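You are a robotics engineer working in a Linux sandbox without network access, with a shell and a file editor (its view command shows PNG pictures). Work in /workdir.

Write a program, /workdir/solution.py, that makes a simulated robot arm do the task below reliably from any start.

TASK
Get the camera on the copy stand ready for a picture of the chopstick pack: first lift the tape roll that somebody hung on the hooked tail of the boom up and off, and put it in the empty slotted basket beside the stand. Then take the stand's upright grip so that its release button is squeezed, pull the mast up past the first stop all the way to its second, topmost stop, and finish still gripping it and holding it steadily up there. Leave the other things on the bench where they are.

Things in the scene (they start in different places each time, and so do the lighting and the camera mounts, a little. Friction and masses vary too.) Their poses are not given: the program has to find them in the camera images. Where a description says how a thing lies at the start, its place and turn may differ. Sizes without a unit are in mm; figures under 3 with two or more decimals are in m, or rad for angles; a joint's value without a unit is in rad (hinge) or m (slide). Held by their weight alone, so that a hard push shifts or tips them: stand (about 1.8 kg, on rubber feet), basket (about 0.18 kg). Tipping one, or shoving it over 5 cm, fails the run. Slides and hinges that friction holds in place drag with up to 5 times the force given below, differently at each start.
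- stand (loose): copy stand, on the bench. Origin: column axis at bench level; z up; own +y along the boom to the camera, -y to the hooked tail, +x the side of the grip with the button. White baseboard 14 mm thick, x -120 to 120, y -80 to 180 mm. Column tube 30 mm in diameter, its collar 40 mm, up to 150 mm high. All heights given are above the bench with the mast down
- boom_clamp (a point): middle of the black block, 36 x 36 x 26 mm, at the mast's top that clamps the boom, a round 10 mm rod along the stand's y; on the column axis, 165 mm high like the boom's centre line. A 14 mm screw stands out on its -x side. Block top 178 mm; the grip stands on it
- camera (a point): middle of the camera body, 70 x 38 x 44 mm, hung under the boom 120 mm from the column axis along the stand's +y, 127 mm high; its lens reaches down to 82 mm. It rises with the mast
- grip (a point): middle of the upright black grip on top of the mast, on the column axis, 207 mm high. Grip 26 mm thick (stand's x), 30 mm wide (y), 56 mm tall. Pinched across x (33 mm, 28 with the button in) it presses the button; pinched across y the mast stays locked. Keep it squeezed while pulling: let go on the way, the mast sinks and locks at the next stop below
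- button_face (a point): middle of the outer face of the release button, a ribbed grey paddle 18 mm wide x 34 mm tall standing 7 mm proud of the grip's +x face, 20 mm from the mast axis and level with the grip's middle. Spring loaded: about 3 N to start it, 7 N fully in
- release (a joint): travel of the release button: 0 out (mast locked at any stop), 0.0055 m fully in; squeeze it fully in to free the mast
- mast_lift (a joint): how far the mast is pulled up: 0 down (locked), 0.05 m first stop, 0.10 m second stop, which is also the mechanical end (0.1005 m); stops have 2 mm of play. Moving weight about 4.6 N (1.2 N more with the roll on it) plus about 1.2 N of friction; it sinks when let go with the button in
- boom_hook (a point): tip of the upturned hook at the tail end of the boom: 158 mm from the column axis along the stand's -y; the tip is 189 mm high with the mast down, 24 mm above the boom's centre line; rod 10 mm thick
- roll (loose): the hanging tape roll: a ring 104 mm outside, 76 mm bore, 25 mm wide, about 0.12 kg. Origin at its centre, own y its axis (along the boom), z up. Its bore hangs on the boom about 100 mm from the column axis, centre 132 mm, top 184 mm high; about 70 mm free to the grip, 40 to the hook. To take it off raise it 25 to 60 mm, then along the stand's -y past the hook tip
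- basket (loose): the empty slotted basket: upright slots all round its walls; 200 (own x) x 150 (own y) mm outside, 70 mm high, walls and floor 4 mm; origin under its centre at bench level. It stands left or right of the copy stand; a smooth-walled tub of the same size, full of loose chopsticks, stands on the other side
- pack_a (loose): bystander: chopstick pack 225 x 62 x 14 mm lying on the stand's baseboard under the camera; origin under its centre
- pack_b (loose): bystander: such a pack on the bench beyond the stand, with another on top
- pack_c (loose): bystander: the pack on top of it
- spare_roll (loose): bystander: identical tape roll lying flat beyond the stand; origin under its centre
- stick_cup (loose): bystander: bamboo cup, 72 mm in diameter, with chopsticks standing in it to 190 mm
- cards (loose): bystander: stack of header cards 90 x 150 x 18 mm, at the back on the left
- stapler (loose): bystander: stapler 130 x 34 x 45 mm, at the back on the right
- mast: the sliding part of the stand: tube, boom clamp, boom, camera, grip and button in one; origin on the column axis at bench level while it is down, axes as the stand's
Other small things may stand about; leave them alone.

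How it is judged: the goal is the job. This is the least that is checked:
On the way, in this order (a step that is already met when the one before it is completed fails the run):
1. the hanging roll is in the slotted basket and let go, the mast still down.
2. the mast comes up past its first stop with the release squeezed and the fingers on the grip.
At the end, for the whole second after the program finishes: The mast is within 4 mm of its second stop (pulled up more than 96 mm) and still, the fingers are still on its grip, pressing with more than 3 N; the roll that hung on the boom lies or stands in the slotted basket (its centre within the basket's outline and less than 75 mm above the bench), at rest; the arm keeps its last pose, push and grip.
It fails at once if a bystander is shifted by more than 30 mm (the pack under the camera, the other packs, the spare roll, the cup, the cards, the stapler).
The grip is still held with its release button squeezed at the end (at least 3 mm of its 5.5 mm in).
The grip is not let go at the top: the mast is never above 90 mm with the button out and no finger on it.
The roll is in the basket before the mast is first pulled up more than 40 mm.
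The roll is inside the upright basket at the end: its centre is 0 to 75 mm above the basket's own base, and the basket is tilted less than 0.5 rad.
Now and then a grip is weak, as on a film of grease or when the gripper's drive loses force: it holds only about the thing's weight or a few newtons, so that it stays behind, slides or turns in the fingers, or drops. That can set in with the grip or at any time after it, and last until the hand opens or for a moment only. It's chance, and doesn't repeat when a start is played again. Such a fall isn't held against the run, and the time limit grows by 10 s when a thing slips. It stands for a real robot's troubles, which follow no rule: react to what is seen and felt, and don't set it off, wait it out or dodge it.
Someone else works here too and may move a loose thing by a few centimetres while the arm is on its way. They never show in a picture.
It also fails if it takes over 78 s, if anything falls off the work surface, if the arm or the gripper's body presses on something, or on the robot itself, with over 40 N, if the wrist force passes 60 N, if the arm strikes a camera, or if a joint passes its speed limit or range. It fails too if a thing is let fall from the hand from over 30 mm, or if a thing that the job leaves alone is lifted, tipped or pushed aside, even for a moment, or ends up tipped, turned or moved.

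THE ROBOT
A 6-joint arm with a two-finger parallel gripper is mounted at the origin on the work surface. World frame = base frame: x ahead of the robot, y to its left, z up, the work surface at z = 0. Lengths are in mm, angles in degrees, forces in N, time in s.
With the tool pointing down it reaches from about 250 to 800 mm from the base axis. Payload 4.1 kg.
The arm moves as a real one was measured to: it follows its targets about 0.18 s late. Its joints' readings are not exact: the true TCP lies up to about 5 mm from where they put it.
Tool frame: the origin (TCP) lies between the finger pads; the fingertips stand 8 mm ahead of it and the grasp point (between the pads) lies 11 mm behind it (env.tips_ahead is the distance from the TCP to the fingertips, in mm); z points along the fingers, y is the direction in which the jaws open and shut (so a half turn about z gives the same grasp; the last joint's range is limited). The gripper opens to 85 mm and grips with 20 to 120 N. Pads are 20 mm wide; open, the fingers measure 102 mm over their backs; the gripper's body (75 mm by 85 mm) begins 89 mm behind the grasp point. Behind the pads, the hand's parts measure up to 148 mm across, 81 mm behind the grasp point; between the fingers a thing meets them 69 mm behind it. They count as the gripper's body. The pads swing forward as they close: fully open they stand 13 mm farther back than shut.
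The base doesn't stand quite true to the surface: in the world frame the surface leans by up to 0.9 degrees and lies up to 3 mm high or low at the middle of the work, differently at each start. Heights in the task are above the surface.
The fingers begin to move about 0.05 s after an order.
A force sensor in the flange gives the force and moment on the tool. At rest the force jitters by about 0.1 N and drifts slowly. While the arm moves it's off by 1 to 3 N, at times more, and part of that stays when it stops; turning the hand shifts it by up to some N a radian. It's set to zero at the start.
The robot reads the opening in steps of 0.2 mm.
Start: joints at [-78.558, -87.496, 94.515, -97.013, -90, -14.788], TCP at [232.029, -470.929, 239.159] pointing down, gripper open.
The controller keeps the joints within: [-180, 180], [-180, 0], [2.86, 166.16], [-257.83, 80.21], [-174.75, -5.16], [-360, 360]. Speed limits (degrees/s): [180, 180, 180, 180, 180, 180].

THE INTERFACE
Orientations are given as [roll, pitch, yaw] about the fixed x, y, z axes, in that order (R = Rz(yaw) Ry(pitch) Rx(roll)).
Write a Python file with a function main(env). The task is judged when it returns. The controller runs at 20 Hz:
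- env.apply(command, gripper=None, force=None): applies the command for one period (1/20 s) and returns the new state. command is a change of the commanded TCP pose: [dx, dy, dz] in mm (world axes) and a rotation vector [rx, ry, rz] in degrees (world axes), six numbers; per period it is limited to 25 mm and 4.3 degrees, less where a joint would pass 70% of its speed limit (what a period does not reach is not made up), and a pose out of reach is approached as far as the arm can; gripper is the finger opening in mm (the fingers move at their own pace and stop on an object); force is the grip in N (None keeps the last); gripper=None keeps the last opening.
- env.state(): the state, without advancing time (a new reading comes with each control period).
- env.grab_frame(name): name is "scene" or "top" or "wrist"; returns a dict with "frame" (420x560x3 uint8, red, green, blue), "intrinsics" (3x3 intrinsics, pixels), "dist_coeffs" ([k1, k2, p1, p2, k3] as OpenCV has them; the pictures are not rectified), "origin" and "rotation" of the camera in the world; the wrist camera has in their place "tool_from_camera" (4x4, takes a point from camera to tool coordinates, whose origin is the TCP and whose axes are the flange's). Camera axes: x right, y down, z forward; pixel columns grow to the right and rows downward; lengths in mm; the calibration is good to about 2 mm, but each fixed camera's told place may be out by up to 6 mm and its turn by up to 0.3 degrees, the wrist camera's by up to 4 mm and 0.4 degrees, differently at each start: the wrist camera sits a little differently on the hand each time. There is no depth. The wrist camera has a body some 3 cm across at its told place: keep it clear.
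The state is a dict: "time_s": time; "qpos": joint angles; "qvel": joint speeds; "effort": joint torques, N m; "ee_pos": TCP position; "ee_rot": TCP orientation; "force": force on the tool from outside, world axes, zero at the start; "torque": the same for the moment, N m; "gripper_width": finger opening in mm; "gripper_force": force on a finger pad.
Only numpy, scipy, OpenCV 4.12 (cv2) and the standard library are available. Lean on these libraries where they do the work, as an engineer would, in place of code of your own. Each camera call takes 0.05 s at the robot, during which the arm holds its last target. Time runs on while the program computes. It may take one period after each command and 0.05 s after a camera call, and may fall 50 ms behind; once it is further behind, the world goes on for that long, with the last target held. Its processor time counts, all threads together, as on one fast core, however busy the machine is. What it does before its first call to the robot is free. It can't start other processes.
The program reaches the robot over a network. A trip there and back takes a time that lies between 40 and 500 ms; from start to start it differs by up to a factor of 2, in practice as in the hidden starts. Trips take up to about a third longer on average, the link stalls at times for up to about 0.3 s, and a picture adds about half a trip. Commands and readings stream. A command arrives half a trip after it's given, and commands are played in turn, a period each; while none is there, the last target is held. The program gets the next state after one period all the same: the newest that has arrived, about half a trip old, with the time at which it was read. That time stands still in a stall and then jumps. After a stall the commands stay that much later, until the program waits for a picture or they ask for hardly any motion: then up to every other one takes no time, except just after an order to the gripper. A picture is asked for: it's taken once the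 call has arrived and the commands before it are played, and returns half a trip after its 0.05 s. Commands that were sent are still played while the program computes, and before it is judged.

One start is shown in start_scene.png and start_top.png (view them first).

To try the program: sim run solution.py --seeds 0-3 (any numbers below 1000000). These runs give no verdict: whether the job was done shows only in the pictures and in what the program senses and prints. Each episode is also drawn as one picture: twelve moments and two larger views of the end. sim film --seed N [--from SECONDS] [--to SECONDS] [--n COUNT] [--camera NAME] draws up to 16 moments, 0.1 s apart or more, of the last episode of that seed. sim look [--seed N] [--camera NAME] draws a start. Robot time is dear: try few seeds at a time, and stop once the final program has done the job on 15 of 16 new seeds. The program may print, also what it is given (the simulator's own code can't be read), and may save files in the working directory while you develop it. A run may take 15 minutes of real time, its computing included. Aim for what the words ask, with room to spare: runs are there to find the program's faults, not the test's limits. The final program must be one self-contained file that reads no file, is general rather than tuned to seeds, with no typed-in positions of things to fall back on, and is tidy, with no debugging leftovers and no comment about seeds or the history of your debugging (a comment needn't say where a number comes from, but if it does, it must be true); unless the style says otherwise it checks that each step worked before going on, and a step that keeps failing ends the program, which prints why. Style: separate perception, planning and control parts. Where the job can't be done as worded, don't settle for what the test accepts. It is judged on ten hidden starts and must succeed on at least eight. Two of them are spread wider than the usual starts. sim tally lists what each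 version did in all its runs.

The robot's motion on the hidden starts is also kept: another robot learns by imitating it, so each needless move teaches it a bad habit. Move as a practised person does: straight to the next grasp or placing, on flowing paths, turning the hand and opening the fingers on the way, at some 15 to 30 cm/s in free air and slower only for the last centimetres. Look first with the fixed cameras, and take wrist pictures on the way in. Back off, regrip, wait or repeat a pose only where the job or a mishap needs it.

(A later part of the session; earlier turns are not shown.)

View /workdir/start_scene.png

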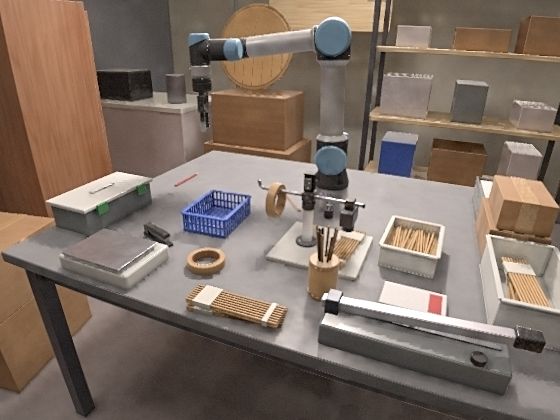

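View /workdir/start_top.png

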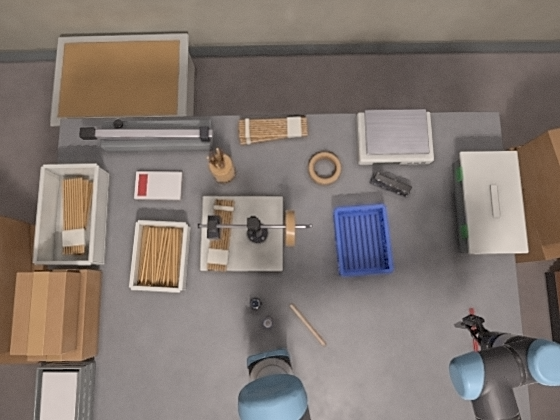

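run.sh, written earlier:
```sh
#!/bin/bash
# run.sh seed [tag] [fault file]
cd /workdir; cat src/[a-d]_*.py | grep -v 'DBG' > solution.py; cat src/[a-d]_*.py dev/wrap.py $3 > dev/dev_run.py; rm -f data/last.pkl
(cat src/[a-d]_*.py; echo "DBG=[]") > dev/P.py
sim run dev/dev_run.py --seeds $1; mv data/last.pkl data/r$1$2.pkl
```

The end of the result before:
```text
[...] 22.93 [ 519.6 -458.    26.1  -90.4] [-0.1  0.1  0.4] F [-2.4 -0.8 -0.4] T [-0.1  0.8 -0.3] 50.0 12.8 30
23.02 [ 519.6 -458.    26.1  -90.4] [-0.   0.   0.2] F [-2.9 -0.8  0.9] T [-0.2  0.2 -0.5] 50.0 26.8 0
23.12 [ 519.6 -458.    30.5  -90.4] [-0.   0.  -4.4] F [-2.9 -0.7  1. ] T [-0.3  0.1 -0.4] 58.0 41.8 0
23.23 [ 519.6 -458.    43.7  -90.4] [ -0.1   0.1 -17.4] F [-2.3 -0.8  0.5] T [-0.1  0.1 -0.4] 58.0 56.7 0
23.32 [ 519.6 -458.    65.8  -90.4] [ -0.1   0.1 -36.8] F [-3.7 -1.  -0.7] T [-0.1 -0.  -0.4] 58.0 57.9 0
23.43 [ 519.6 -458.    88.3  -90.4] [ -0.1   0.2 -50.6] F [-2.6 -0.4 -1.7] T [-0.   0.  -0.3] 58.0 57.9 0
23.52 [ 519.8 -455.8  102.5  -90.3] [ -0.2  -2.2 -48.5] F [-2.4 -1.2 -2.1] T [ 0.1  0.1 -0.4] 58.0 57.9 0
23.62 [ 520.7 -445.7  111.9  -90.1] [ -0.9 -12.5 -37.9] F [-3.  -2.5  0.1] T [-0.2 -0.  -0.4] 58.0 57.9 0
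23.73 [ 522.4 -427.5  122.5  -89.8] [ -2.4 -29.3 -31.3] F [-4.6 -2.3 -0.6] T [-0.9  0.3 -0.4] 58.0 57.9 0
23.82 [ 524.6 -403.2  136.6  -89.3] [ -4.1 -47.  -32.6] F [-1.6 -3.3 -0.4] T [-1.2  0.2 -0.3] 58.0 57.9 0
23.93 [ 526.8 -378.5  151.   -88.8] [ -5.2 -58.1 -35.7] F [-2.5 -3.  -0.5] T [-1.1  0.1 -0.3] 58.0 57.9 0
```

```bash
cd /workdir; cat > dev/mkfault.sh <<'E'
#!/bin/bash
# $1: {n-th closing: (steps after it, duration, opening)}
cat > /workdir/dev/fault.py <<F

def FAULT(s,g):
    m=s.mem; plan=$1
    if g==0: m['n']=m.get('n',0)+1; m['k']=0
    if m.get('n') in plan and s.g==0:
        a,d,w=plan[m['n']]; m['k']+=1
        if m['k']==a: print('[test: fingers opened]'); return w
        if m['k']==a+d: return 0
    return g
F
E
dev/mkfault.sh '{1:(10,10,32),3:(26,200,35)}'; dev/run.sh 7 f dev/fault.py; python3 dev/shots.py 7f 4; dev/mkfault.sh '{2:(20,2,34)}'; dev/run.sh 3 f dev/fault.py
```

View /workdir/m1.png

```text
seed 7: ran (23.55 s, 0.53 s of it while the program computed)
  peaks (forces smoothed over 0.04 s; joint_speed as a share of its limit): {'wrist_N': 15.14, 'joint_speed': 0.57}
  printed:
    [test: fingers opened]
    The roll slipped out of the fingers.
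    The roll isn't seen in the basket; looking for it.
    [test: fingers opened]
    The hold on the grip failed; taking it afresh.
    The roll is in the basket and the mast is held at its top stop.
    stand [554.61 -73.26   0.   -26.85   0.     0.  ] [1.]
    basket [ 429.66 -271.14    0.      0.86] [1.] 19.0
    stand [557.99 -71.54  -1.9  -26.3    0.     0.  ] [1.]
    stand [557.88 -71.38  -1.23 -26.43   0.07  -0.63] [1. 1.]
    roll [-97.34   0.01  -0.09] [1.] 0.98
    stand [557.78 -71.6   -1.63 -26.34   0.     0.  ] [1.]
    stand [557.86 -71.15  -0.93 -26.49   0.15  -0.64] [1. 1.]
    roll [-97.66  -0.11  -0.31] [1.] 0.98
    held [-4.98  0.54 -8.28] [1.]
    basket [ 433.43 -271.9    -6.9     1.03] [0.92] 14.0
    inbasket 0
    inbasket 1690
    stand [559.66 -70.81  -0.82 -26.46   0.     0.  ] [1.]
    stand [559.39 -70.83  -0.92 -26.49   0.49  -0.98] [1.   0.96]
    slip 14.25 0.94
    pull False 93.5 [ 0.17 -0.66 -1.57] 35.066
    stand [559.16 -70.53  -0.31 -26.43   0.     0.  ] [1.]
    stand [558.93 -70.59  -0.66 -26.46   0.55  -0.95] [1.   0.96]
    slip 0.0 0.99
    pull True 53.9 [  1.81  -0.02 -13.83] 25.807
seed 7 drawn, picture: /workdir/pics/film_14_7.png
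1 run
seed 3: ran (39.48 s, 0.51 s of it while the program computed)
  peaks (forces smoothed over 0.04 s; joint_speed as a share of its limit): {'wrist_N': 36.61, 'joint_speed': 0.55}; upsets: ['basket was moved 25 mm at 5.5 s']
  printed:
    [test: fingers opened]
    The hold on the grip failed; taking it afresh.
    The hold on the grip failed; taking it afresh.
    The hold on the grip failed; taking it afresh.
    The hold on the grip failed; taking it afresh.
    Stopped: the mast could not be held at its top stop.
    stand [421.42  57.79   0.    13.72   0.     0.  ] [1.]
    basket [ 546.95 -311.08    0.      5.5 ] [1.] 20.0
    stand [422.97  64.14  -7.67  14.11   0.     0.  ] [1.]
    stand [422.8   64.25  -7.12  14.01  -0.31  -0.48] [1.   0.47]
    roll [-103.09    0.15   -2.56] [1.] 0.98
    held [-0.21 -0.02 -0.05] [1.]
    basket [ 537.62 -286.96   -8.8     5.58] [0.91] 15.0
    inbasket 4599
    stand [425.28  64.24  -6.94  13.97   0.     0.  ] [1.]
    stand [425.11  64.2   -6.68  13.94  -0.14  -0.54] [1.   0.49]
    slip 18.25 0.96
    pull False 51.2 [-5.55 -2.3   2.21] 25.019
    stand [429.65  64.99  -6.4   14.44   0.     0.  ] [0.98]
    stand [429.57  64.97  -6.35  14.42   0.04  -0.32] [0.98 0.45]
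    slip 0.0 0.98
    pull False 97.5 [ -0.01   0.06 -11.15] 25.807
    slip 0.0 0.98
    pull False 85.5 [-3.81 -1.35  1.13] 25.807
    stand [433.47  66.03  -6.45  14.75   0.     0.  ] [0.97]
    stand [433.41  66.    -6.21  14.77  -0.1   -0.29] [1.  0.5]
    slip 0.5 0.93
    pull False 51.7 [ -0.72  -1.17 -11.58] 25.807
    slip 0.25 0.93
    pull False 41.8 [-4.9  -1.37  0.75] 25.807
    stand [436.52  66.88  -6.38  15.15   0.     0.  ] [1.]
    stand [436.5   66.81  -6.32  15.15  -0.14  -0.18] [0.98 0.48]
    slip 0.0 0.98
    pull False 51.3 [ -1.34  -0.91 -10.96] 25.807
    slip 0.0 0.98
    pull False 39.3 [-5.93 -1.6   1.86] 25.807
seed 3 drawn, picture: /workdir/pics/film_15_3.png
1 run
```

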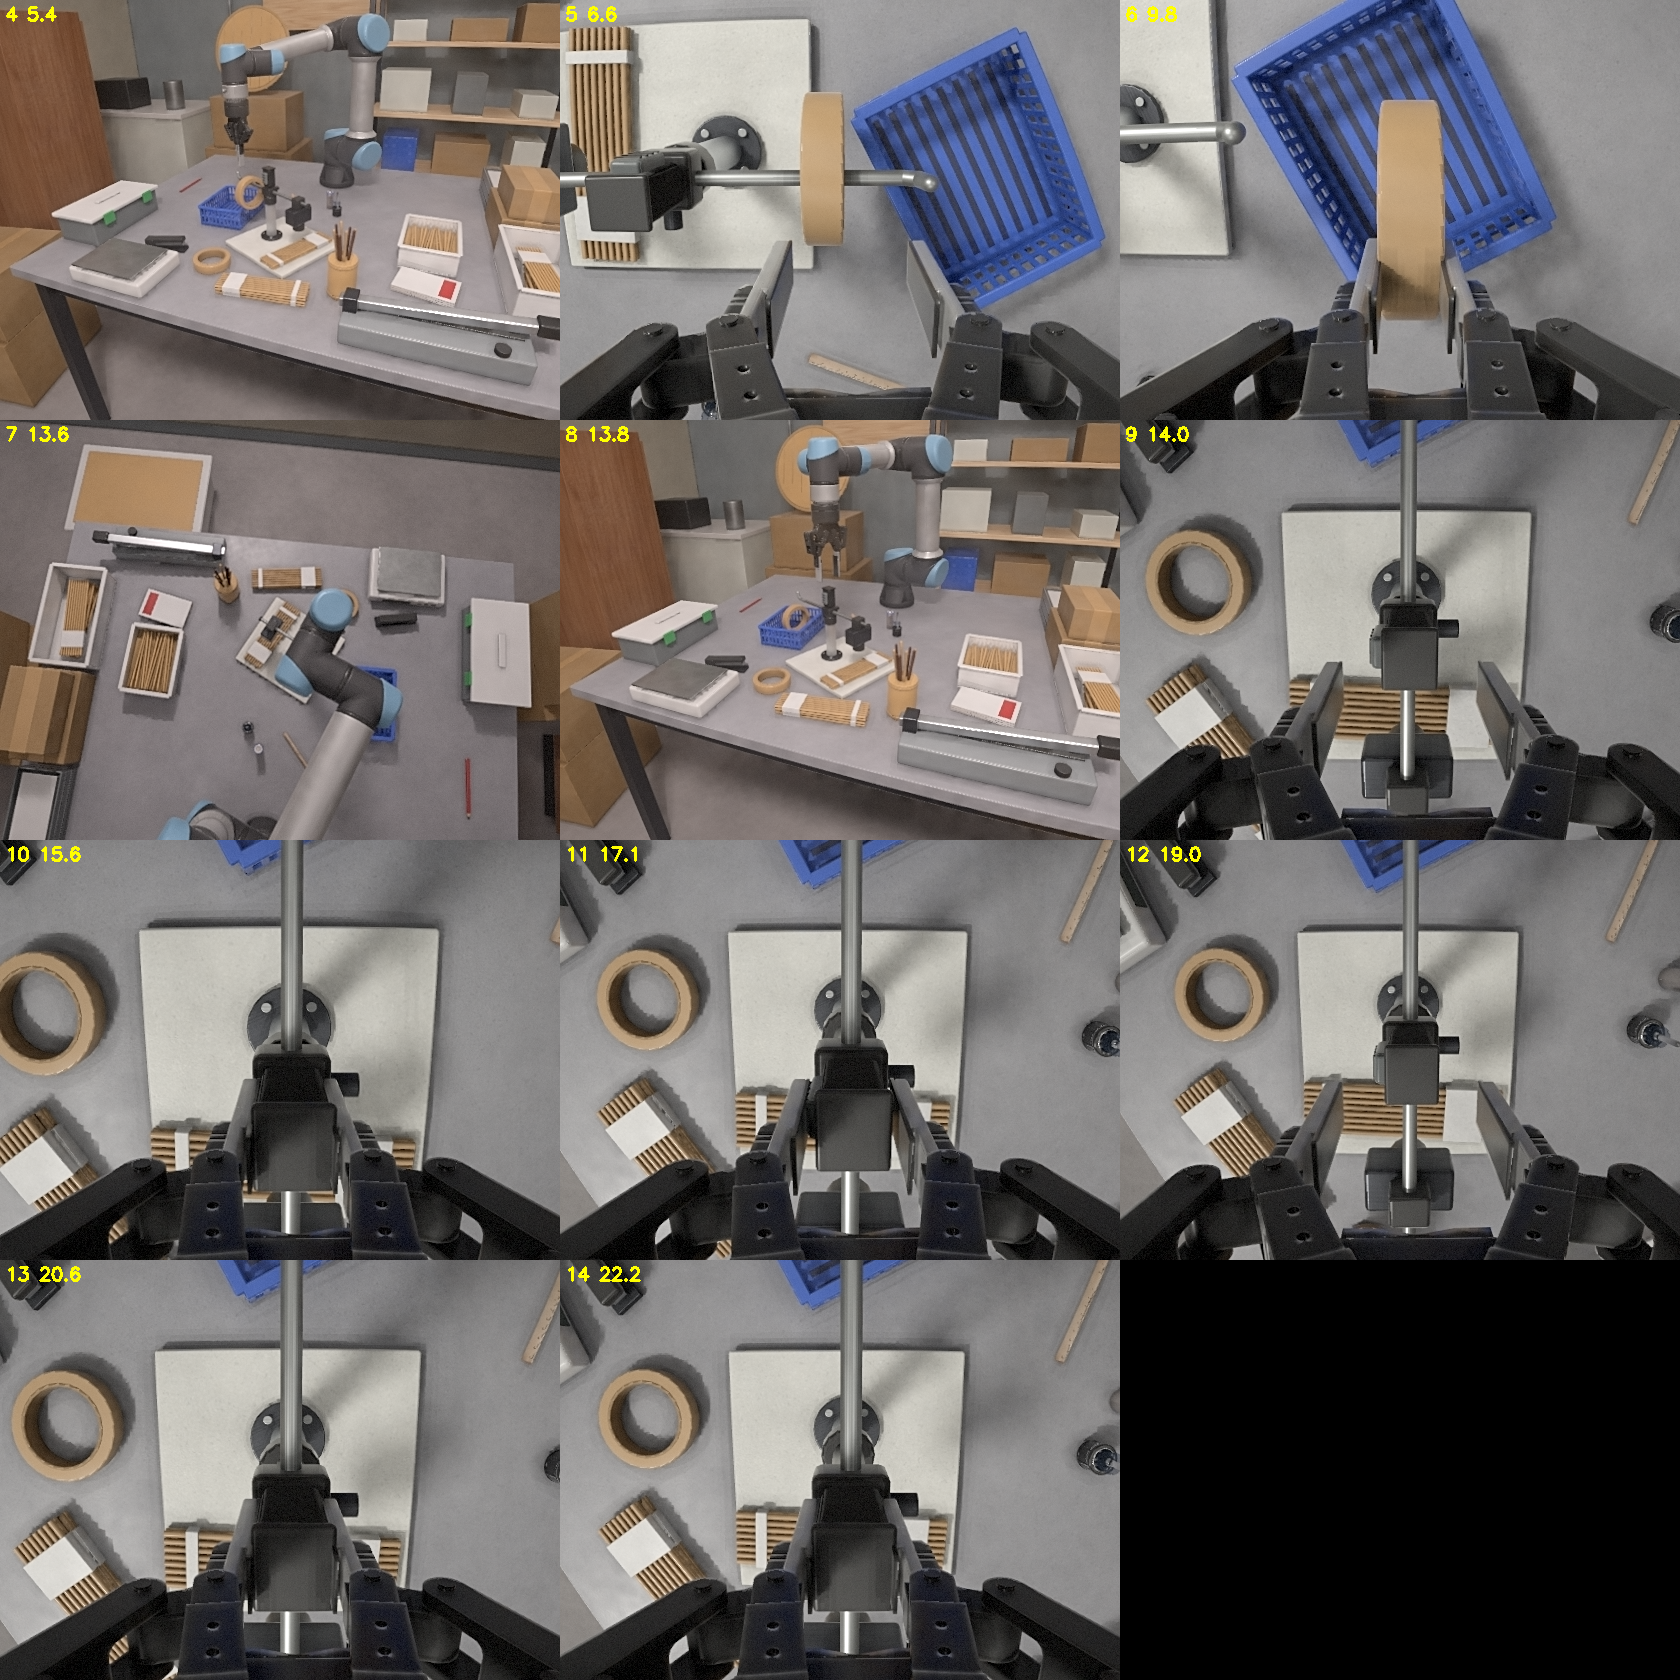

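```bash
cd /workdir; cat > dev/t9.py <<'E'
import sys; sys.path.insert(0,'dev')
from P import *
from viz import *
import pickle
np.set_printoptions(precision=2,suppress=True,linewidth=160,legacy='1.25')
S=pickle.load(open('data/r3f.pkl','rb'))['shots']; e=wrist_mount_error(S[2][1],85.5); print(e,[(i,n,round(s['time_s'],1)) for i,(n,f,s) in enumerate(S)])
s=find_stand(fixed_view(S[0][1])); ims=[]
for i,h in ((3,0),(6,0),(9,100),(13,100)):
    w=wrist_view(*S[i][1:],e); s,l=refind_stand(w,s,np.arange(0,h+1,2.)); print(l)
    ims.append(draw(S[i][1],w,[s.world(BOARD_TOP)]+[s.world(p+UP*l) for p in (GRIP_CAP,CAMERA,SCREW,CAMERA_CLAMP)],1.7))
grid(ims,2,'m1.png')
E
python3 dev/t9.py; python3 dev/log.py 3f 11 21 3
```

View /workdir/m1.png

```text
[ 0.19 -0.63  2.79] [(0, 'top', 0.1), (1, 'scene', 0.5), (2, 'wrist', 0.6), (3, 'wrist', 3.1), (4, 'wrist', 6.7), (5, 'top', 10.5), (6, 'wrist', 10.9), (7, 'wrist', 12.5), (8, 'wrist', 13.8), (9, 'wrist', 15.8), (10, 'wrist', 17.3), (11, 'wrist', 19.7), (12, 'wrist', 21.5), (13, 'wrist', 23.6), (14, 'wrist', 25.2), (15, 'wrist', 27.2), (16, 'wrist', 28.9), (17, 'wrist', 31.0), (18, 'wrist', 32.7), (19, 'wrist', 34.7), (20, 'wrist', 36.5)]
0.0
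0.0
6.0
52.0
[('top', 0.12), ('scene', 0.48), ('wrist', 0.64), ('wrist', 3.11), ('wrist', 6.68), ('top', 10.54), ('wrist', 10.86), ('wrist', 12.46), ('wrist', 13.83), ('wrist', 15.8), ('wrist', 17.34), ('wrist', 19.73), ('wrist', 21.5), ('wrist', 23.57), ('wrist', 25.16), ('wrist', 27.22), ('wrist', 28.94), ('wrist', 31.02), ('wrist', 32.67), ('wrist', 34.74), ('wrist', 36.5)]
11.08 [424.   64.9 234.8 -76.1] [-1.9  0.5 26.3] F [ 0.5 -0.4 -0.4] T [0.1 0.2 0.1] 58.0 57.9 0
11.26 [424.   64.9 212.  -76.1] [-0.9  0.3 38.6] F [-0.  -0.4 -1.1] T [ 0.1  0.2 -0.1] 58.0 57.9 0
11.41 [424.   64.9 191.7 -76.1] [-0.   0.  45.3] F [ 0.4  0.1 -0. ] T [ 0.1 -0.  -0.1] 58.0 57.9 0
11.55 [424.   64.9 187.3 -76.1] [ 0.2 -0.  30.3] F [ 0.1 -0.5  0.5] T [ 0. -0. -0.] 58.0 57.9 0
11.71 [424.   64.9 187.3 -76.1] [ 0.1 -0.  10.2] F [-0.1  0.1 -0.3] T [0.2 0.1 0. ] 58.0 57.9 0
11.85 [424.   64.9 187.3 -76.1] [-0.   0.   2.5] F [ 0.4 -0.5 -1.1] T [-0.  -0.1 -0. ] 58.0 57.9 0
12.01 [424.   64.9 187.3 -76.1] [-0.   0.   0.4] F [ 0.5 -0.5 -0.5] T [-0.  -0.   0.1] 0 57.9 0
12.15 [424.   64.9 187.3 -76.1] [-0.   0.   0.1] F [ 0.3 -0.5 -0.2] T [0.2 0.  0. ] 0 39.6 0
12.51 [424.   64.9 189.2 -76.1] [ 0.  -0.4 -1. ] F [-13.1  -4.6  19.3] T [-8.9 32.2  3.4] 0 26.2 39
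12.66 [423.8  64.9 204.2 -76.1] [ -0.   -0.4 -15.7] F [-6.8 -5.3  2.8] T [-9.5 13.8  3.5] 0 26.2 39
12.81 [423.6  64.9 226.3 -76.1] [ -0.2  -0.  -32.2] F [ -0.1  -1.6 -12.2] T [-1.7 -7.5  1.8] 0 26.0 40
12.96 [423.4  65.  248.4 -76.1] [  0.1  -0.  -37.4] F [  1.   -1.2 -12.7] T [-0.8 -5.9  1.9] 0 26.0 40
13.10 [423.2  65.  270.4 -76.1] [  0.2  -0.1 -39.7] F [ -0.5  -1.6 -12.7] T [-0.8 -4.8  1.8] 0 26.0 40
13.26 [423.4  65.  239.1 -76.1] [ 0.3 -0.  15.3] F [-0.4 -1.6 -3.1] T [ 0.8 -2.8  0.1] 0 32.5 1
13.41 [423.4  65.  239.1 -76.1] [ 0.4 -0.1 19.8] F [-6.7 -1.8  4. ] T [ 0.  14.7  1.6] 0 25.0 44
13.56 [423.4  65.  239.1 -76.1] [-0.2 -0.1  5. ] F [-5.8 -3.  -0.8] T [-4.4  8.3  1.7] 0 25.0 46
13.88 [423.4  65.  238.2 -76.1] [-0.2 -0.1  1.1] F [-5.4 -2.7  1.1] T [-4.7  8.3  1.6] 0 25.0 46
14.03 [423.4  65.  224.7 -76.1] [-0.2 -0.1 14.2] F [-6.1 -2.5  1.9] T [-4.2  9.   1.6] 0 25.0 46
14.18 [423.4  65.  211.2 -76.1] [-0.1 -0.1 22.1] F [-5.8 -2.6  2.4] T [-3.5 10.9  1.6] 0 25.0 46
14.32 [423.4  65.  210.2 -76.1] [-0.1 -0.1  9.8] F [-3.6 -2.3  1. ] T [-3.5  3.8  1.6] 0 25.0 46
14.48 [423.4  65.  210.2 -76.1] [ 0.1 -0.1  2.3] F [-2.  -2.1  0.6] T [-3.1 -1.1  1.6] 0 25.0 45
14.63 [423.4  65.  210.2 -76.1] [ 0.1 -0.1  0.6] F [-2.4 -2.2  0.9] T [-2.8 -1.6  1.7] 58.0 25.0 45
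14.78 [423.4  65.  210.2 -76.1] [ 0. -0.  0.] F [-0.5 -0.6 -0.3] T [ 0.2  0.3 -0.1] 58.0 41.0 0
14.93 [423.4  65.  219.2 -76.1] [-0.   0.  -8.9] F [-0.6 -0.5 -0.4] T [ 0.   0.  -0.1] 58.0 57.9 0
15.07 [423.4  65.  245.5 -76.1] [ -0.1   0.  -32.5] F [-0.5 -1.5 -1.3] T [0.1 0.1 0. ] 58.0 57.9 0
15.23 [423.4  65.  266.3 -76.1] [  0.   -0.  -37.8] F [-1.4 -1.4 -1.7] T [ 0.2 -0.1  0. ] 58.0 57.9 0
15.38 [423.4  65.  270.3 -76.1] [  0.4  -0.1 -18.7] F [ 1.2  0.1 -0.3] T [ 0.2 -0.  -0.1] 58.0 57.9 0
15.53 [423.4  65.  270.3 -76.1] [ 0.3 -0.  -4.9] F [ 0.7 -1.2 -0.4] T [0.1 0.1 0.1] 58.0 57.9 0
15.92 [423.7  65.  269.3 -76. ] [-0.4 -0.   1. ] F [ 0.8 -0.6 -0.8] T [0.2 0.  0. ] 58.0 57.9 0
16.06 [428.   65.  253.1 -75.7] [-4.5 -0.  17. ] F [ 0.2 -0.9 -0.6] T [0.2 0.2 0.1] 58.0 57.9 0
16.22 [429.2  65.  228.  -75.6] [-3.4 -0.  34.7] F [ 0.9 -0.8  1.6] T [ 0.2  0.2 -0. ] 58.0 57.9 0
16.36 [429.2  65.  205.7 -75.6] [-0.8 -0.1 39.3] F [-0.2 -1.7  0.2] T [ 0.  -0.3  0.1] 58.0 57.9 0
16.52 [429.2  65.  195.6 -75.6] [ 0.1 -0.1 26. ] F [-0.6 -1.  -0.4] T [ 0.  -0.2  0. ] 58.0 57.9 0
16.67 [429.2  65.  195.6 -75.6] [-0.  -0.   8.3] F [-0.4 -1.3 -0.1] T [ 0.   0.1 -0.1] 58.0 57.9 0
16.82 [429.2  65.  195.6 -75.6] [-0.  -0.   1.8] F [-0.2 -0.8 -0.6] T [ 0.   0.  -0.1] 0 57.9 0
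16.97 [429.2  65.  195.6 -75.6] [-0.   0.   0.4] F [-0.1 -0.4 -0.1] T [ 0.   0.  -0.1] 0 49.6 0
17.12 [429.2  65.  195.6 -75.6] [-0.6 -0.3 -0.1] F [-7.9 -4.2  0.3] T [-8.1 17.8  1.4] 0 27.4 12
17.43 [429.2  65.  200.1 -75.6] [-0.2 -0.1 -4.5] F [-4.4 -2.6 -0.6] T [-3.7  4.2  1.9] 0 26.0 41
17.58 [429.1  65.  219.7 -75.6] [ -0.2   0.1 -23.1] F [  0.8  -1.2 -12. ] T [ -0.6 -11.5   1.2] 0 25.8 40
17.74 [428.9  65.  241.6 -75.6] [ -0.1   0.1 -34.5] F [  1.4  -1.3 -12.5] T [  0.7 -11.8   1.1] 0 25.8 40
17.89 [428.8  65.  263.6 -75.6] [  0.1   0.1 -37.7] F [ -0.3  -0.3 -12.7] T [  1.8 -10.1   1. ] 0 25.8 40
18.04 [428.7  65.  283.2 -75.6] [  0.2   0.1 -36. ] F [ -0.1  -1.3 -12.2] T [ 2.3 -9.1  1. ] 0 25.8 40
18.18 [428.7  65.  287.9 -75.6] [  0.2   0.1 -20.5] F [  1.3  -1.3 -11.9] T [ 2.9 -8.2  1. ] 0 25.8 40
18.33 [428.7  65.  288.6 -75.6] [ 0.   0.1 -7.1] F [  0.1   0.7 -10.2] T [ 2.4 -7.3  1. ] 0 25.8 40
18.48 [428.7  65.  289.4 -75.6] [-0.1  0.1 -3. ] F [  0.2  -0.6 -11.5] T [ 1.6 -8.   1.1] 0 25.8 40
18.64 [428.7  65.  290.1 -75.6] [-0.2  0.1 -2.1] F [  0.2  -0.8 -11.6] T [ 1.3 -8.3  1.1] 0 25.8 40
18.79 [428.7  65.  290.9 -75.6] [-0.2  0.1 -1.9] F [  0.2  -0.3 -11.7] T [ 1.3 -8.1  1.2] 0 25.8 40
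18.94 [428.7  65.  291.6 -75.6] [-0.2  0.1 -1.9] F [  0.4  -0.5 -11.2] T [ 1.3 -8.2  1. ] 0 25.8 40
19.09 [428.7  65.1 292.4 -75.6] [-0.2  0.1 -1.9] F [  0.   -0.7 -11.7] T [ 1.3 -8.1  1.1] 0 25.8 40
19.24 [428.7  65.1 293.1 -75.6] [-0.2  0.1 -1.9] F [ -0.   -0.8 -11.2] T [ 1.2 -7.9  1.2] 0 25.8 40
19.38 [428.7  65.1 293.9 -75.6] [-0.2  0.1 -1.9] F [ -0.1  -1.2 -11.3] T [ 1.1 -7.9  1.1] 0 25.8 40
19.54 [428.5  65.1 292.5 -75.6] [-0.   0.   0.3] F [  0.3  -1.  -11.4] T [ 0.9 -8.1  1.1] 0 25.8 40
19.88 [428.6  65.2 287.7 -75.6] [-0.1 -0.1  5.1] F [-3.8 -2.1  0.6] T [-2.6  5.   1.5] 0 25.8 42
20.02 [428.6  65.2 286.5 -75.6] [-0.1 -0.1  4.1] F [-4.8 -2.   1.6] T [-2.8  5.3  1.5] 0 25.8 42
20.17 [428.5  65.1 285.8 -75.6] [-0.1 -0.1  2.2] F [-4.4 -2.6  0.8] T [-3.1  4.8  1.4] 0 25.8 42
20.32 [428.5  65.1 285.  -75.6] [-0.  -0.1  1.5] F [-4.7 -2.5  1.1] T [-3.   4.9  1.5] 0 25.8 42
20.48 [428.4  65.1 284.3 -75.6] [ 0.  -0.1  1.4] F [-4.5 -2.6  0.8] T [-3.2  4.5  1.4] 0 25.8 42
20.62 [428.3  65.1 283.5 -75.6] [ 0.  -0.1  1.4] F [-4.2 -2.8  0.5] T [-3.7  4.3  1.4] 0 25.8 42
20.77 [428.2  65.  282.8 -75.6] [ 0.  -0.1  1.4] F [-4.6 -3.1  1. ] T [-3.8  4.1  1.5] 0 25.8 42
20.93 [428.1  65.  282.  -75.6] [ 0.  -0.1  1.4] F [-3.4 -2.8  1.2] T [-3.6  3.9  1.4] 0 25.8 42
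```

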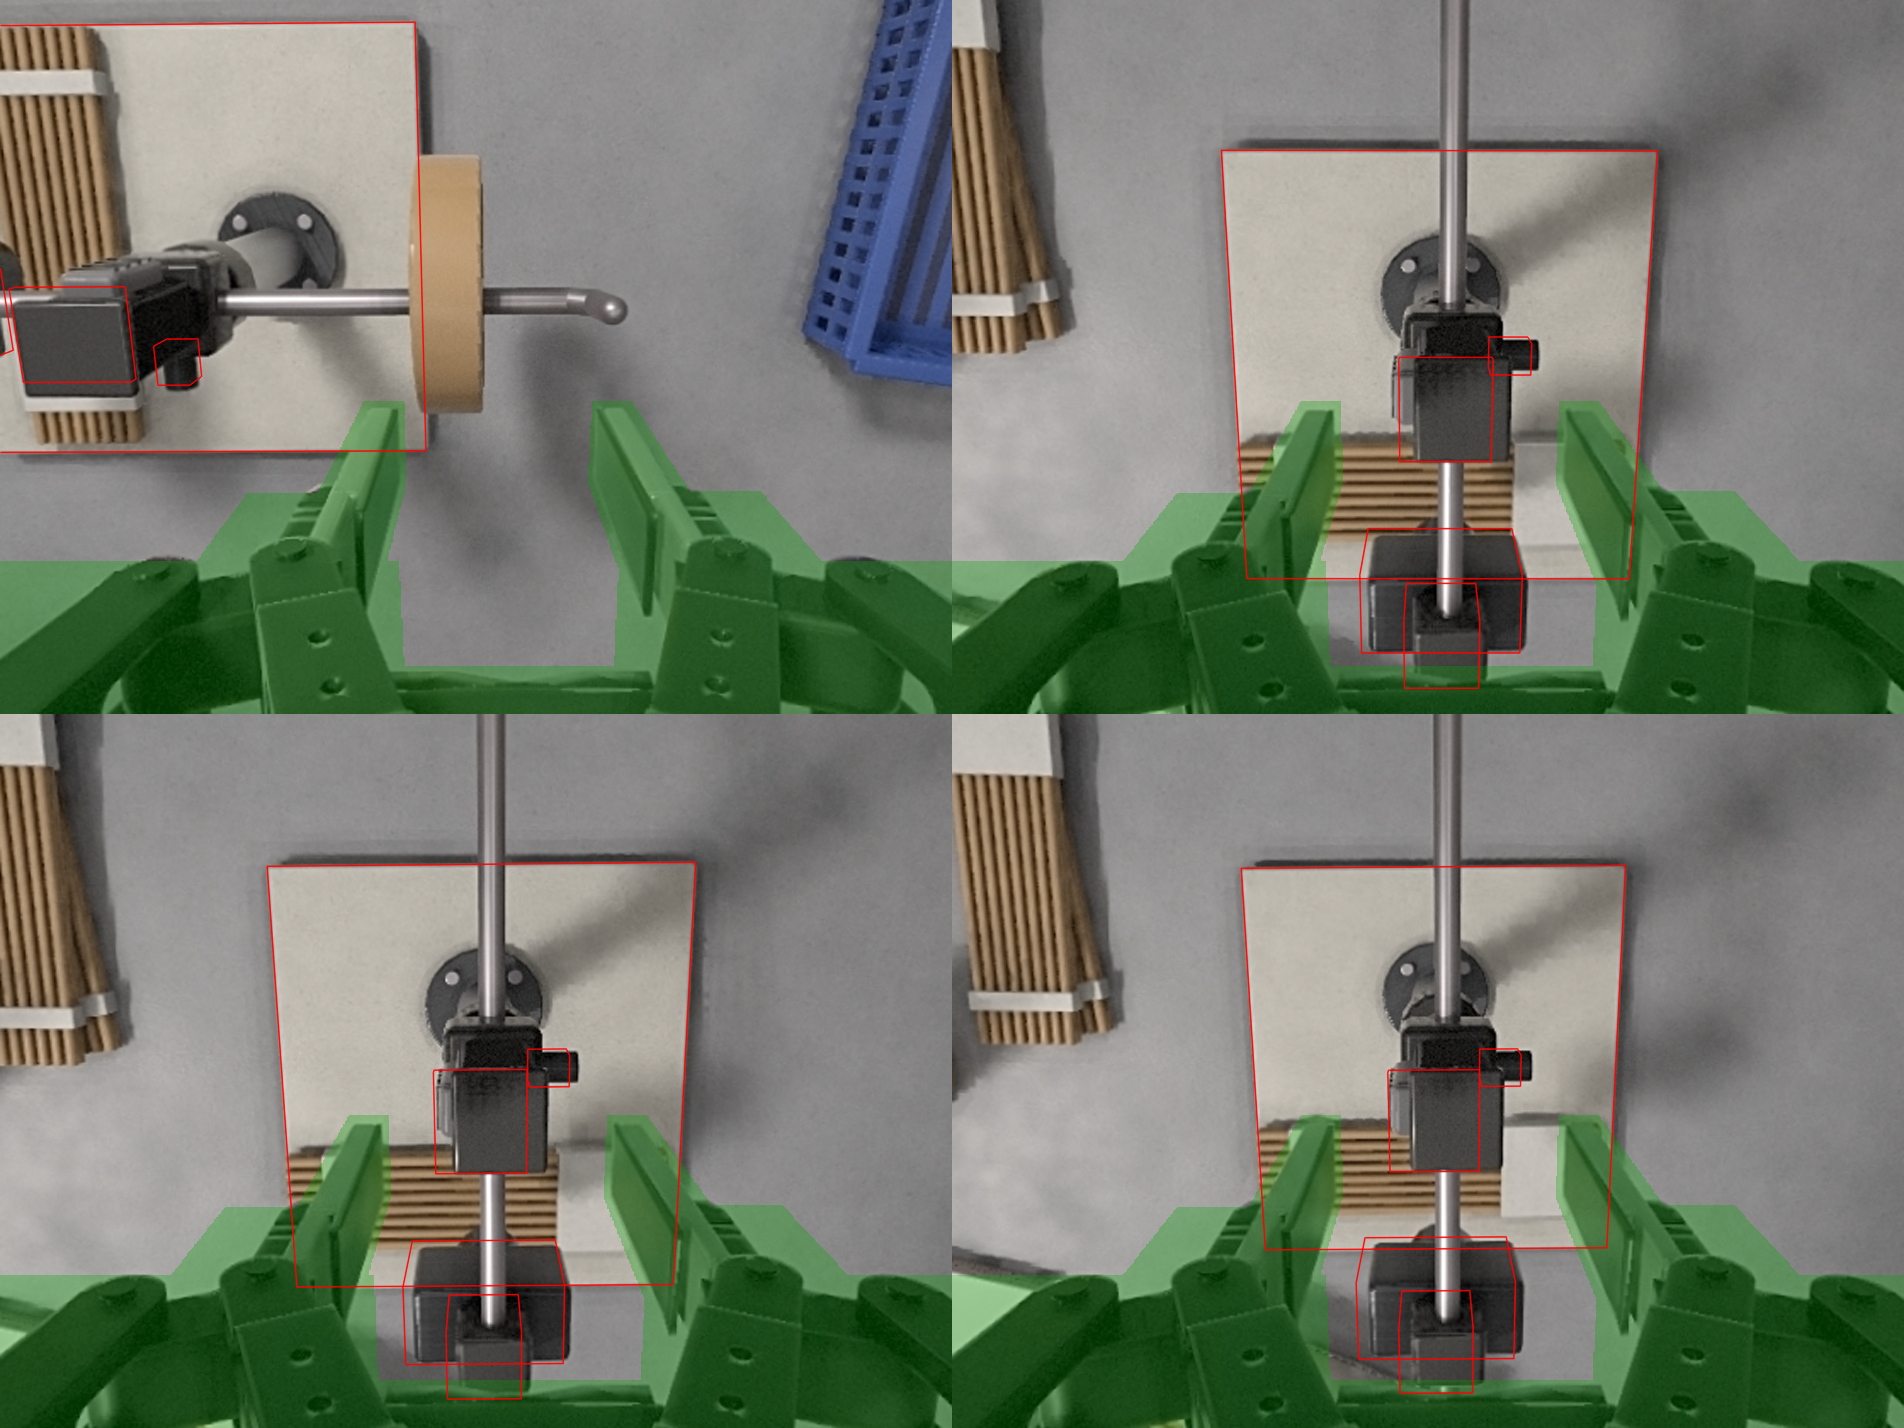

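```bash
cd /workdir; PYTHONPATH=dev python3 - <<'E'
from ed import edit
edit('b_perc',
("def fit_stand(","def find_stand"),'''def fit_stand(view, guess, spread, reaches, lift=None):
    """Refine the stand's pose on its board, and on its grip too if the mast's lift is given.

    Returns None if the picture doesn't bear the pose out.
    """
    mast = [part + UP * (lift or 0) for part in (CAMERA, BOOM, BLOCK, *GRIP_PARTS)]
    parts = [BOARD_TOP, PACK, COLUMN, ROLL_ZONE, *mast]
    images = {0: view.grey}
    if lift is not None:
        images[len(parts) - len(GRIP_PARTS)] = black_map(view)
    pose, shares = fit_outlines(view, images, lambda pose: list(map(Frame(pose).world, parts)),
                                guess.pose, spread, reaches)
    DBG.append(('stand',pose,np.round(shares,2),lift))
    return Frame(pose) if min(shares) > 0.55 else None


def search_grip(view, stand, offsets):
    """Index of the offset from its place in the stand at which the top of the grip shows best."""
    middle = offsets.mean(0)
    weights, normals = outline_points(view, [stand.world(part + middle) for part in GRIP_PARTS], 0)
    if not len(weights):
        return len(offsets) // 2
    spots = view.project(stand.world(weights @ GRIP_CAP + offsets[:, None]))
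    inside, outside = (sample(black_map(view), spots + gap * normals) for gap in (-2, 2))
    return int(np.argmax((np.clip(inside - outside, 0, 60) * sample(view.clear, spots - 3 * normals)).sum(1)))


''',
("def refind_stand","def refind_basket"),'''def refind_board(wrist, stand):
    """The stand's pose from its board seen close by, allowing for its having been moved; or None."""
    rough = search_stand(wrist, stand.origin + NUDGES, stand.yaw + np.arange(-20, 21, 4))
    return fit_stand(wrist, Frame(np.r_[rough.pose[:4], stand.pose[4:]]), (10, 10, 3, 5, 0, 0), (14, 7, 3))


def find_mast(wrist, stand, highest):
    """Complete the stand's pose from its grip. Returns the stand, or None, and the mast's lift.

    The grip's place tells how the mast leans while it is down, and how far it is up, given
    that lean, when it may be up by as much as `highest`.
    """
    lift = 0.0
    if highest:
        lifts = np.arange(0, highest + 8, 0.5)
        lift = lifts[search_grip(wrist, stand, lifts[:, None] * UP)]
    else:
        offsets = box(np.arange(-10, 10.1, 0.5), np.arange(-10, 10.1, 0.5), (0,))
        x, y, _ = np.degrees(stand.axes @ offsets[search_grip(wrist, stand, offsets)] / GRIP[:, 2].max())
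        stand = Frame(stand.pose + (0, 0, 0, 0, -y, x))
    return fit_stand(wrist, stand, (3, 3, 2, 1, 0.3, 0.3), (5, 3, 2), lift), lift


''',
"images holds for each part a\n    map in which it is brighter than its surroundings, or None if it only hides others.","images gives, by part index,\n    a map in which that part is brighter than its surroundings; other parts only hide.",
"for i, image in enumerate(images) if image is not None}","for i, image in images.items()}",
"[-view.grey] * 2,","{0: -view.grey, 1: -view.grey},\n                                ",
"[150 * np.clip(view.blue, 0, 2 * BLUE_LEVEL)]","{0: 150 * np.clip(view.blue, 0, 2 * BLUE_LEVEL)}",
"(wrist, [image],","(wrist, {0: image},",
("def best_outline","def wrist_mount_error"),'''def outline_strength(view, image, vertices):
    """How much edge there is along the outline of a convex part."""
    weights, normals = outline_points(view, [vertices], 0)
    if len(weights) < 15:
        return 0.0
    _, fall = edge_profiles(view, image, weights @ view.project(vertices), normals, 2)
    return np.minimum(fall.max(1), 15).mean()


''',
"best_outline(wrist, image, [[roll_rims(hanging_roll(stand, y))] for y in places])","np.argmax([outline_strength(wrist, image, roll_rims(hanging_roll(stand, y))) for y in places])",
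"np.arange(-3, 40, 0.25)","np.arange(-3, 48, 0.25)","match.max() > 0.6 else","match.max() > 0.7 else")
edit('a_head',"GRIP_MIDDLE =","GRIP_PARTS = (GRIP_CAP, GRIP_FOOT, BUTTON)\nGRIP_MIDDLE =")
edit('d_ctrl',
("    def pull(","class Job"),'''    def pull(self, direction, length, unloaded):
        """Draw the mast `length` along its direction, easing on to its end stop.

        Sideways the hand yields to the mast, so as not to rock the stand. `unloaded` is the
        force read before gripping. Ends early if the button comes out. Returns whether the
        stop was felt, which it may not be when the slide drags with most of the stand's weight.
        """
        def taut():
            return shifted(self.target, direction * ((self.position - self.target[:3]) @ direction))

        start = taut()
        stroke = trajectory(start, [Leg(shifted(start, direction * length), STEADY)])
        stretch = np.minimum(0.3 * np.arange(1, 19), STRETCH)
        yielded, loads = np.zeros(3), []
        for pose in [*stroke, *(shifted(stroke[-1], direction * extra) for extra in stretch)]:
            self.step(shifted(pose, yielded))
            if not self.button_in():
                break
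            force = self.force - unloaded
            load, travel = -force @ direction, (self.position - start[:3]) @ direction
            if travel > length - 2 and len(loads) > 3 and load > np.median(loads[-20:]) + 2.5:
                self.step(taut())
                return True
            loads.append(load)
            if travel > 3:
                yielded[:2] += 0.12 * PERIOD * np.clip(force[:2], -6, 6)
        return False


''',
"\n\n\nclass Arm","\nSTRETCH = 2.5  # how far arm, pads and stop give before the mast bears firmly on the stop\n\n\nclass Arm",
("    def measure_stand","    # The roll"),'''    def measure_stand(self, viewpoint, opening, highest=0.0):
        """Update the stand's pose from a wrist picture; returns the picture and the mast's lift.

        viewpoint(stand) is the hand pose to look from, should the stand have been moved far.
        """
        for _ in range(ATTEMPTS):
            view = self.look()
            board = refind_board(view, self.stand)
            if board is None:
                self.travel(raised(self.arm.target, 40), opening)
                continue
            stand, lift = find_mast(view, board, highest)
            self.stand = stand or board
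            if stand and np.linalg.norm((viewpoint(stand) - self.arm.target)[:2]) < 30:
                return view, lift
            self.travel(viewpoint(self.stand), opening)
        raise StepFailed("the wrist camera doesn't show the stand")

''',
'''GRIP_OPENING,
                                         np.arange(0, highest + 1, 2.0))''',"GRIP_OPENING, highest)",
("                reached, lift = self.pull_mast","def main"),'''                reached, lift = self.pull_mast(lift, unloaded)
                if reached:
                    return
                print("The hold on the grip failed; taking it afresh.")
            highest = lift
            self.arm.release(GRIP_OPENING)
            self.arm.move([Leg(raised(self.arm.target, plan_mast_view(self.stand, highest)[2] - self.arm.target[2]))])
        raise StepFailed("the mast could not be held at its top stop")

    def pull_mast(self, gripped_at, unloaded):
        """Pull the gripped mast up; failing that, leave it where it may be let go.

        Returns whether it is held at the top stop, and the most that it can be up by.
        """
        gripped = self.look()
        base, lift = self.arm.position[2], gripped_at
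        for _ in range(3):
            if not self.arm.button_in():
                break
            felt = self.arm.pull(self.stand.axes[:, 2], max(TOP_STOP - lift, 0), unloaded)
            slip = grip_slip(gripped, self.look(), self.stand, gripped_at)
            lift = gripped_at + self.arm.position[2] - base - (slip or 0)
            DBG.append(('pull',felt,round(lift,1),self.arm.force-unloaded,self.arm.width))
            at_top = lift > TOP_STOP - 2.5 if felt else slip is not None and lift > TOP_STOP
            if at_top and self.arm.button_in():
                return True, lift
            if self.arm.width < BUTTON_IN_WIDTH[0]:
                return False, max(gripped_at, lift - (35 if slip is None else 0))
            if slip is None:
                return False, lift
            if slip > 12:
                break
        rest = min(lift, 5 + (FIRST_STOP if lift > FIRST_STOP - 5 else 0))
        for pose in trajectory(self.arm.target, [Leg(raised(self.arm.target, rest - lift), STEADY)]):
            self.arm.step(pose)
        self.arm.settle(4)
        return False, max(rest, 0)


''')
E
(cat src/[a-d]_*.py; echo "DBG=[]") > dev/P.py; sed -i 's/s,l=refind_stand(w,s,np.arange(0,h+1,2.)); print(l)/s,l=find_mast(w,refind_board(w,s),h); print(DBG[-1])/; s/(9,100),(13,100)/(9,50),(13,60),(17,60)/' dev/t9.py; python3 dev/t9.py; dev/run.sh 3 g dev/fault.py
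```

```text
[ 0.19 -0.63  2.79] [(0, 'top', 0.1), (1, 'scene', 0.5), (2, 'wrist', 0.6), (3, 'wrist', 3.1), (4, 'wrist', 6.7), (5, 'top', 10.5), (6, 'wrist', 10.9), (7, 'wrist', 12.5), (8, 'wrist', 13.8), (9, 'wrist', 15.8), (10, 'wrist', 17.3), (11, 'wrist', 19.7), (12, 'wrist', 21.5), (13, 'wrist', 23.6), (14, 'wrist', 25.2), (15, 'wrist', 27.2), (16, 'wrist', 28.9), (17, 'wrist', 31.0), (18, 'wrist', 32.7), (19, 'wrist', 34.7), (20, 'wrist', 36.5)]
('stand', array([422.69,  63.7 ,  -6.37,  14.  ,  -0.08,  -1.45]), array([1., 1.]), 0.0)
('stand', array([424.7 ,  64.13,  -6.42,  13.94,   0.18,  -1.73]), array([1.  , 0.98]), 0.0)
('stand', array([429.1 ,  64.91,  -5.94,  14.39,   0.21,  -1.68]), array([1.  , 0.96]), 5.5)
('stand', array([433.01,  66.03,  -5.85,  14.7 ,   0.2 ,  -1.66]), array([1.  , 0.96]), 50.5)
('stand', array([436.03,  66.95,  -5.97,  15.11,   0.15,  -1.7 ]), array([1.  , 0.96]), 51.5)
seed 3: ran (19.74 s, 0.42 s of it while the program computed)
  peaks (forces smoothed over 0.04 s; joint_speed as a share of its limit): {'wrist_N': 18.36, 'joint_speed': 0.55}; upsets: ['basket was moved 25 mm at 5.6 s']
  printed:
    [test: fingers opened]
    The hold on the grip failed; taking it afresh.
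    The roll is in the basket and the mast is held at its top stop.
    stand [421.42  57.79   0.    13.72   0.     0.  ] [1.] None
    basket [ 546.95 -311.08    0.      5.5 ] [1.] 20.0
    stand [422.98  64.14  -7.68  14.13   0.     0.  ] [1.] None
    stand [422.69  63.69  -6.39  14.02  -0.09  -1.46] [1. 1.] 0.0
    roll [-102.66    0.13    0.06] [1.] 0.97
    held [-0.49  0.07 -1.14] [1.]
    basket [ 537.67 -286.92   -8.87    5.6 ] [0.9] 15.0
    inbasket 4567
    stand [424.78  64.11  -6.1   14.03  -0.09  -1.46] [1.] None
    stand [424.69  64.1   -6.47  14.04   0.16  -1.72] [1.   0.96] 0.0
    slip 20.5 0.95
    pull False 74.1 [  1.79  -1.6  -11.09] 24.822
    stand [424.22  63.79  -6.05  13.89   0.16  -1.72] [1.] None
    stand [424.2   63.91  -6.31  13.9    0.1   -1.71] [1. 1.] 56.5
    slip 0.0 0.98
    pull True 101.0 [  1.92   0.96 -16.63] 25.807
seed 3 drawn, picture: /workdir/pics/film_16_3.png
1 run
```

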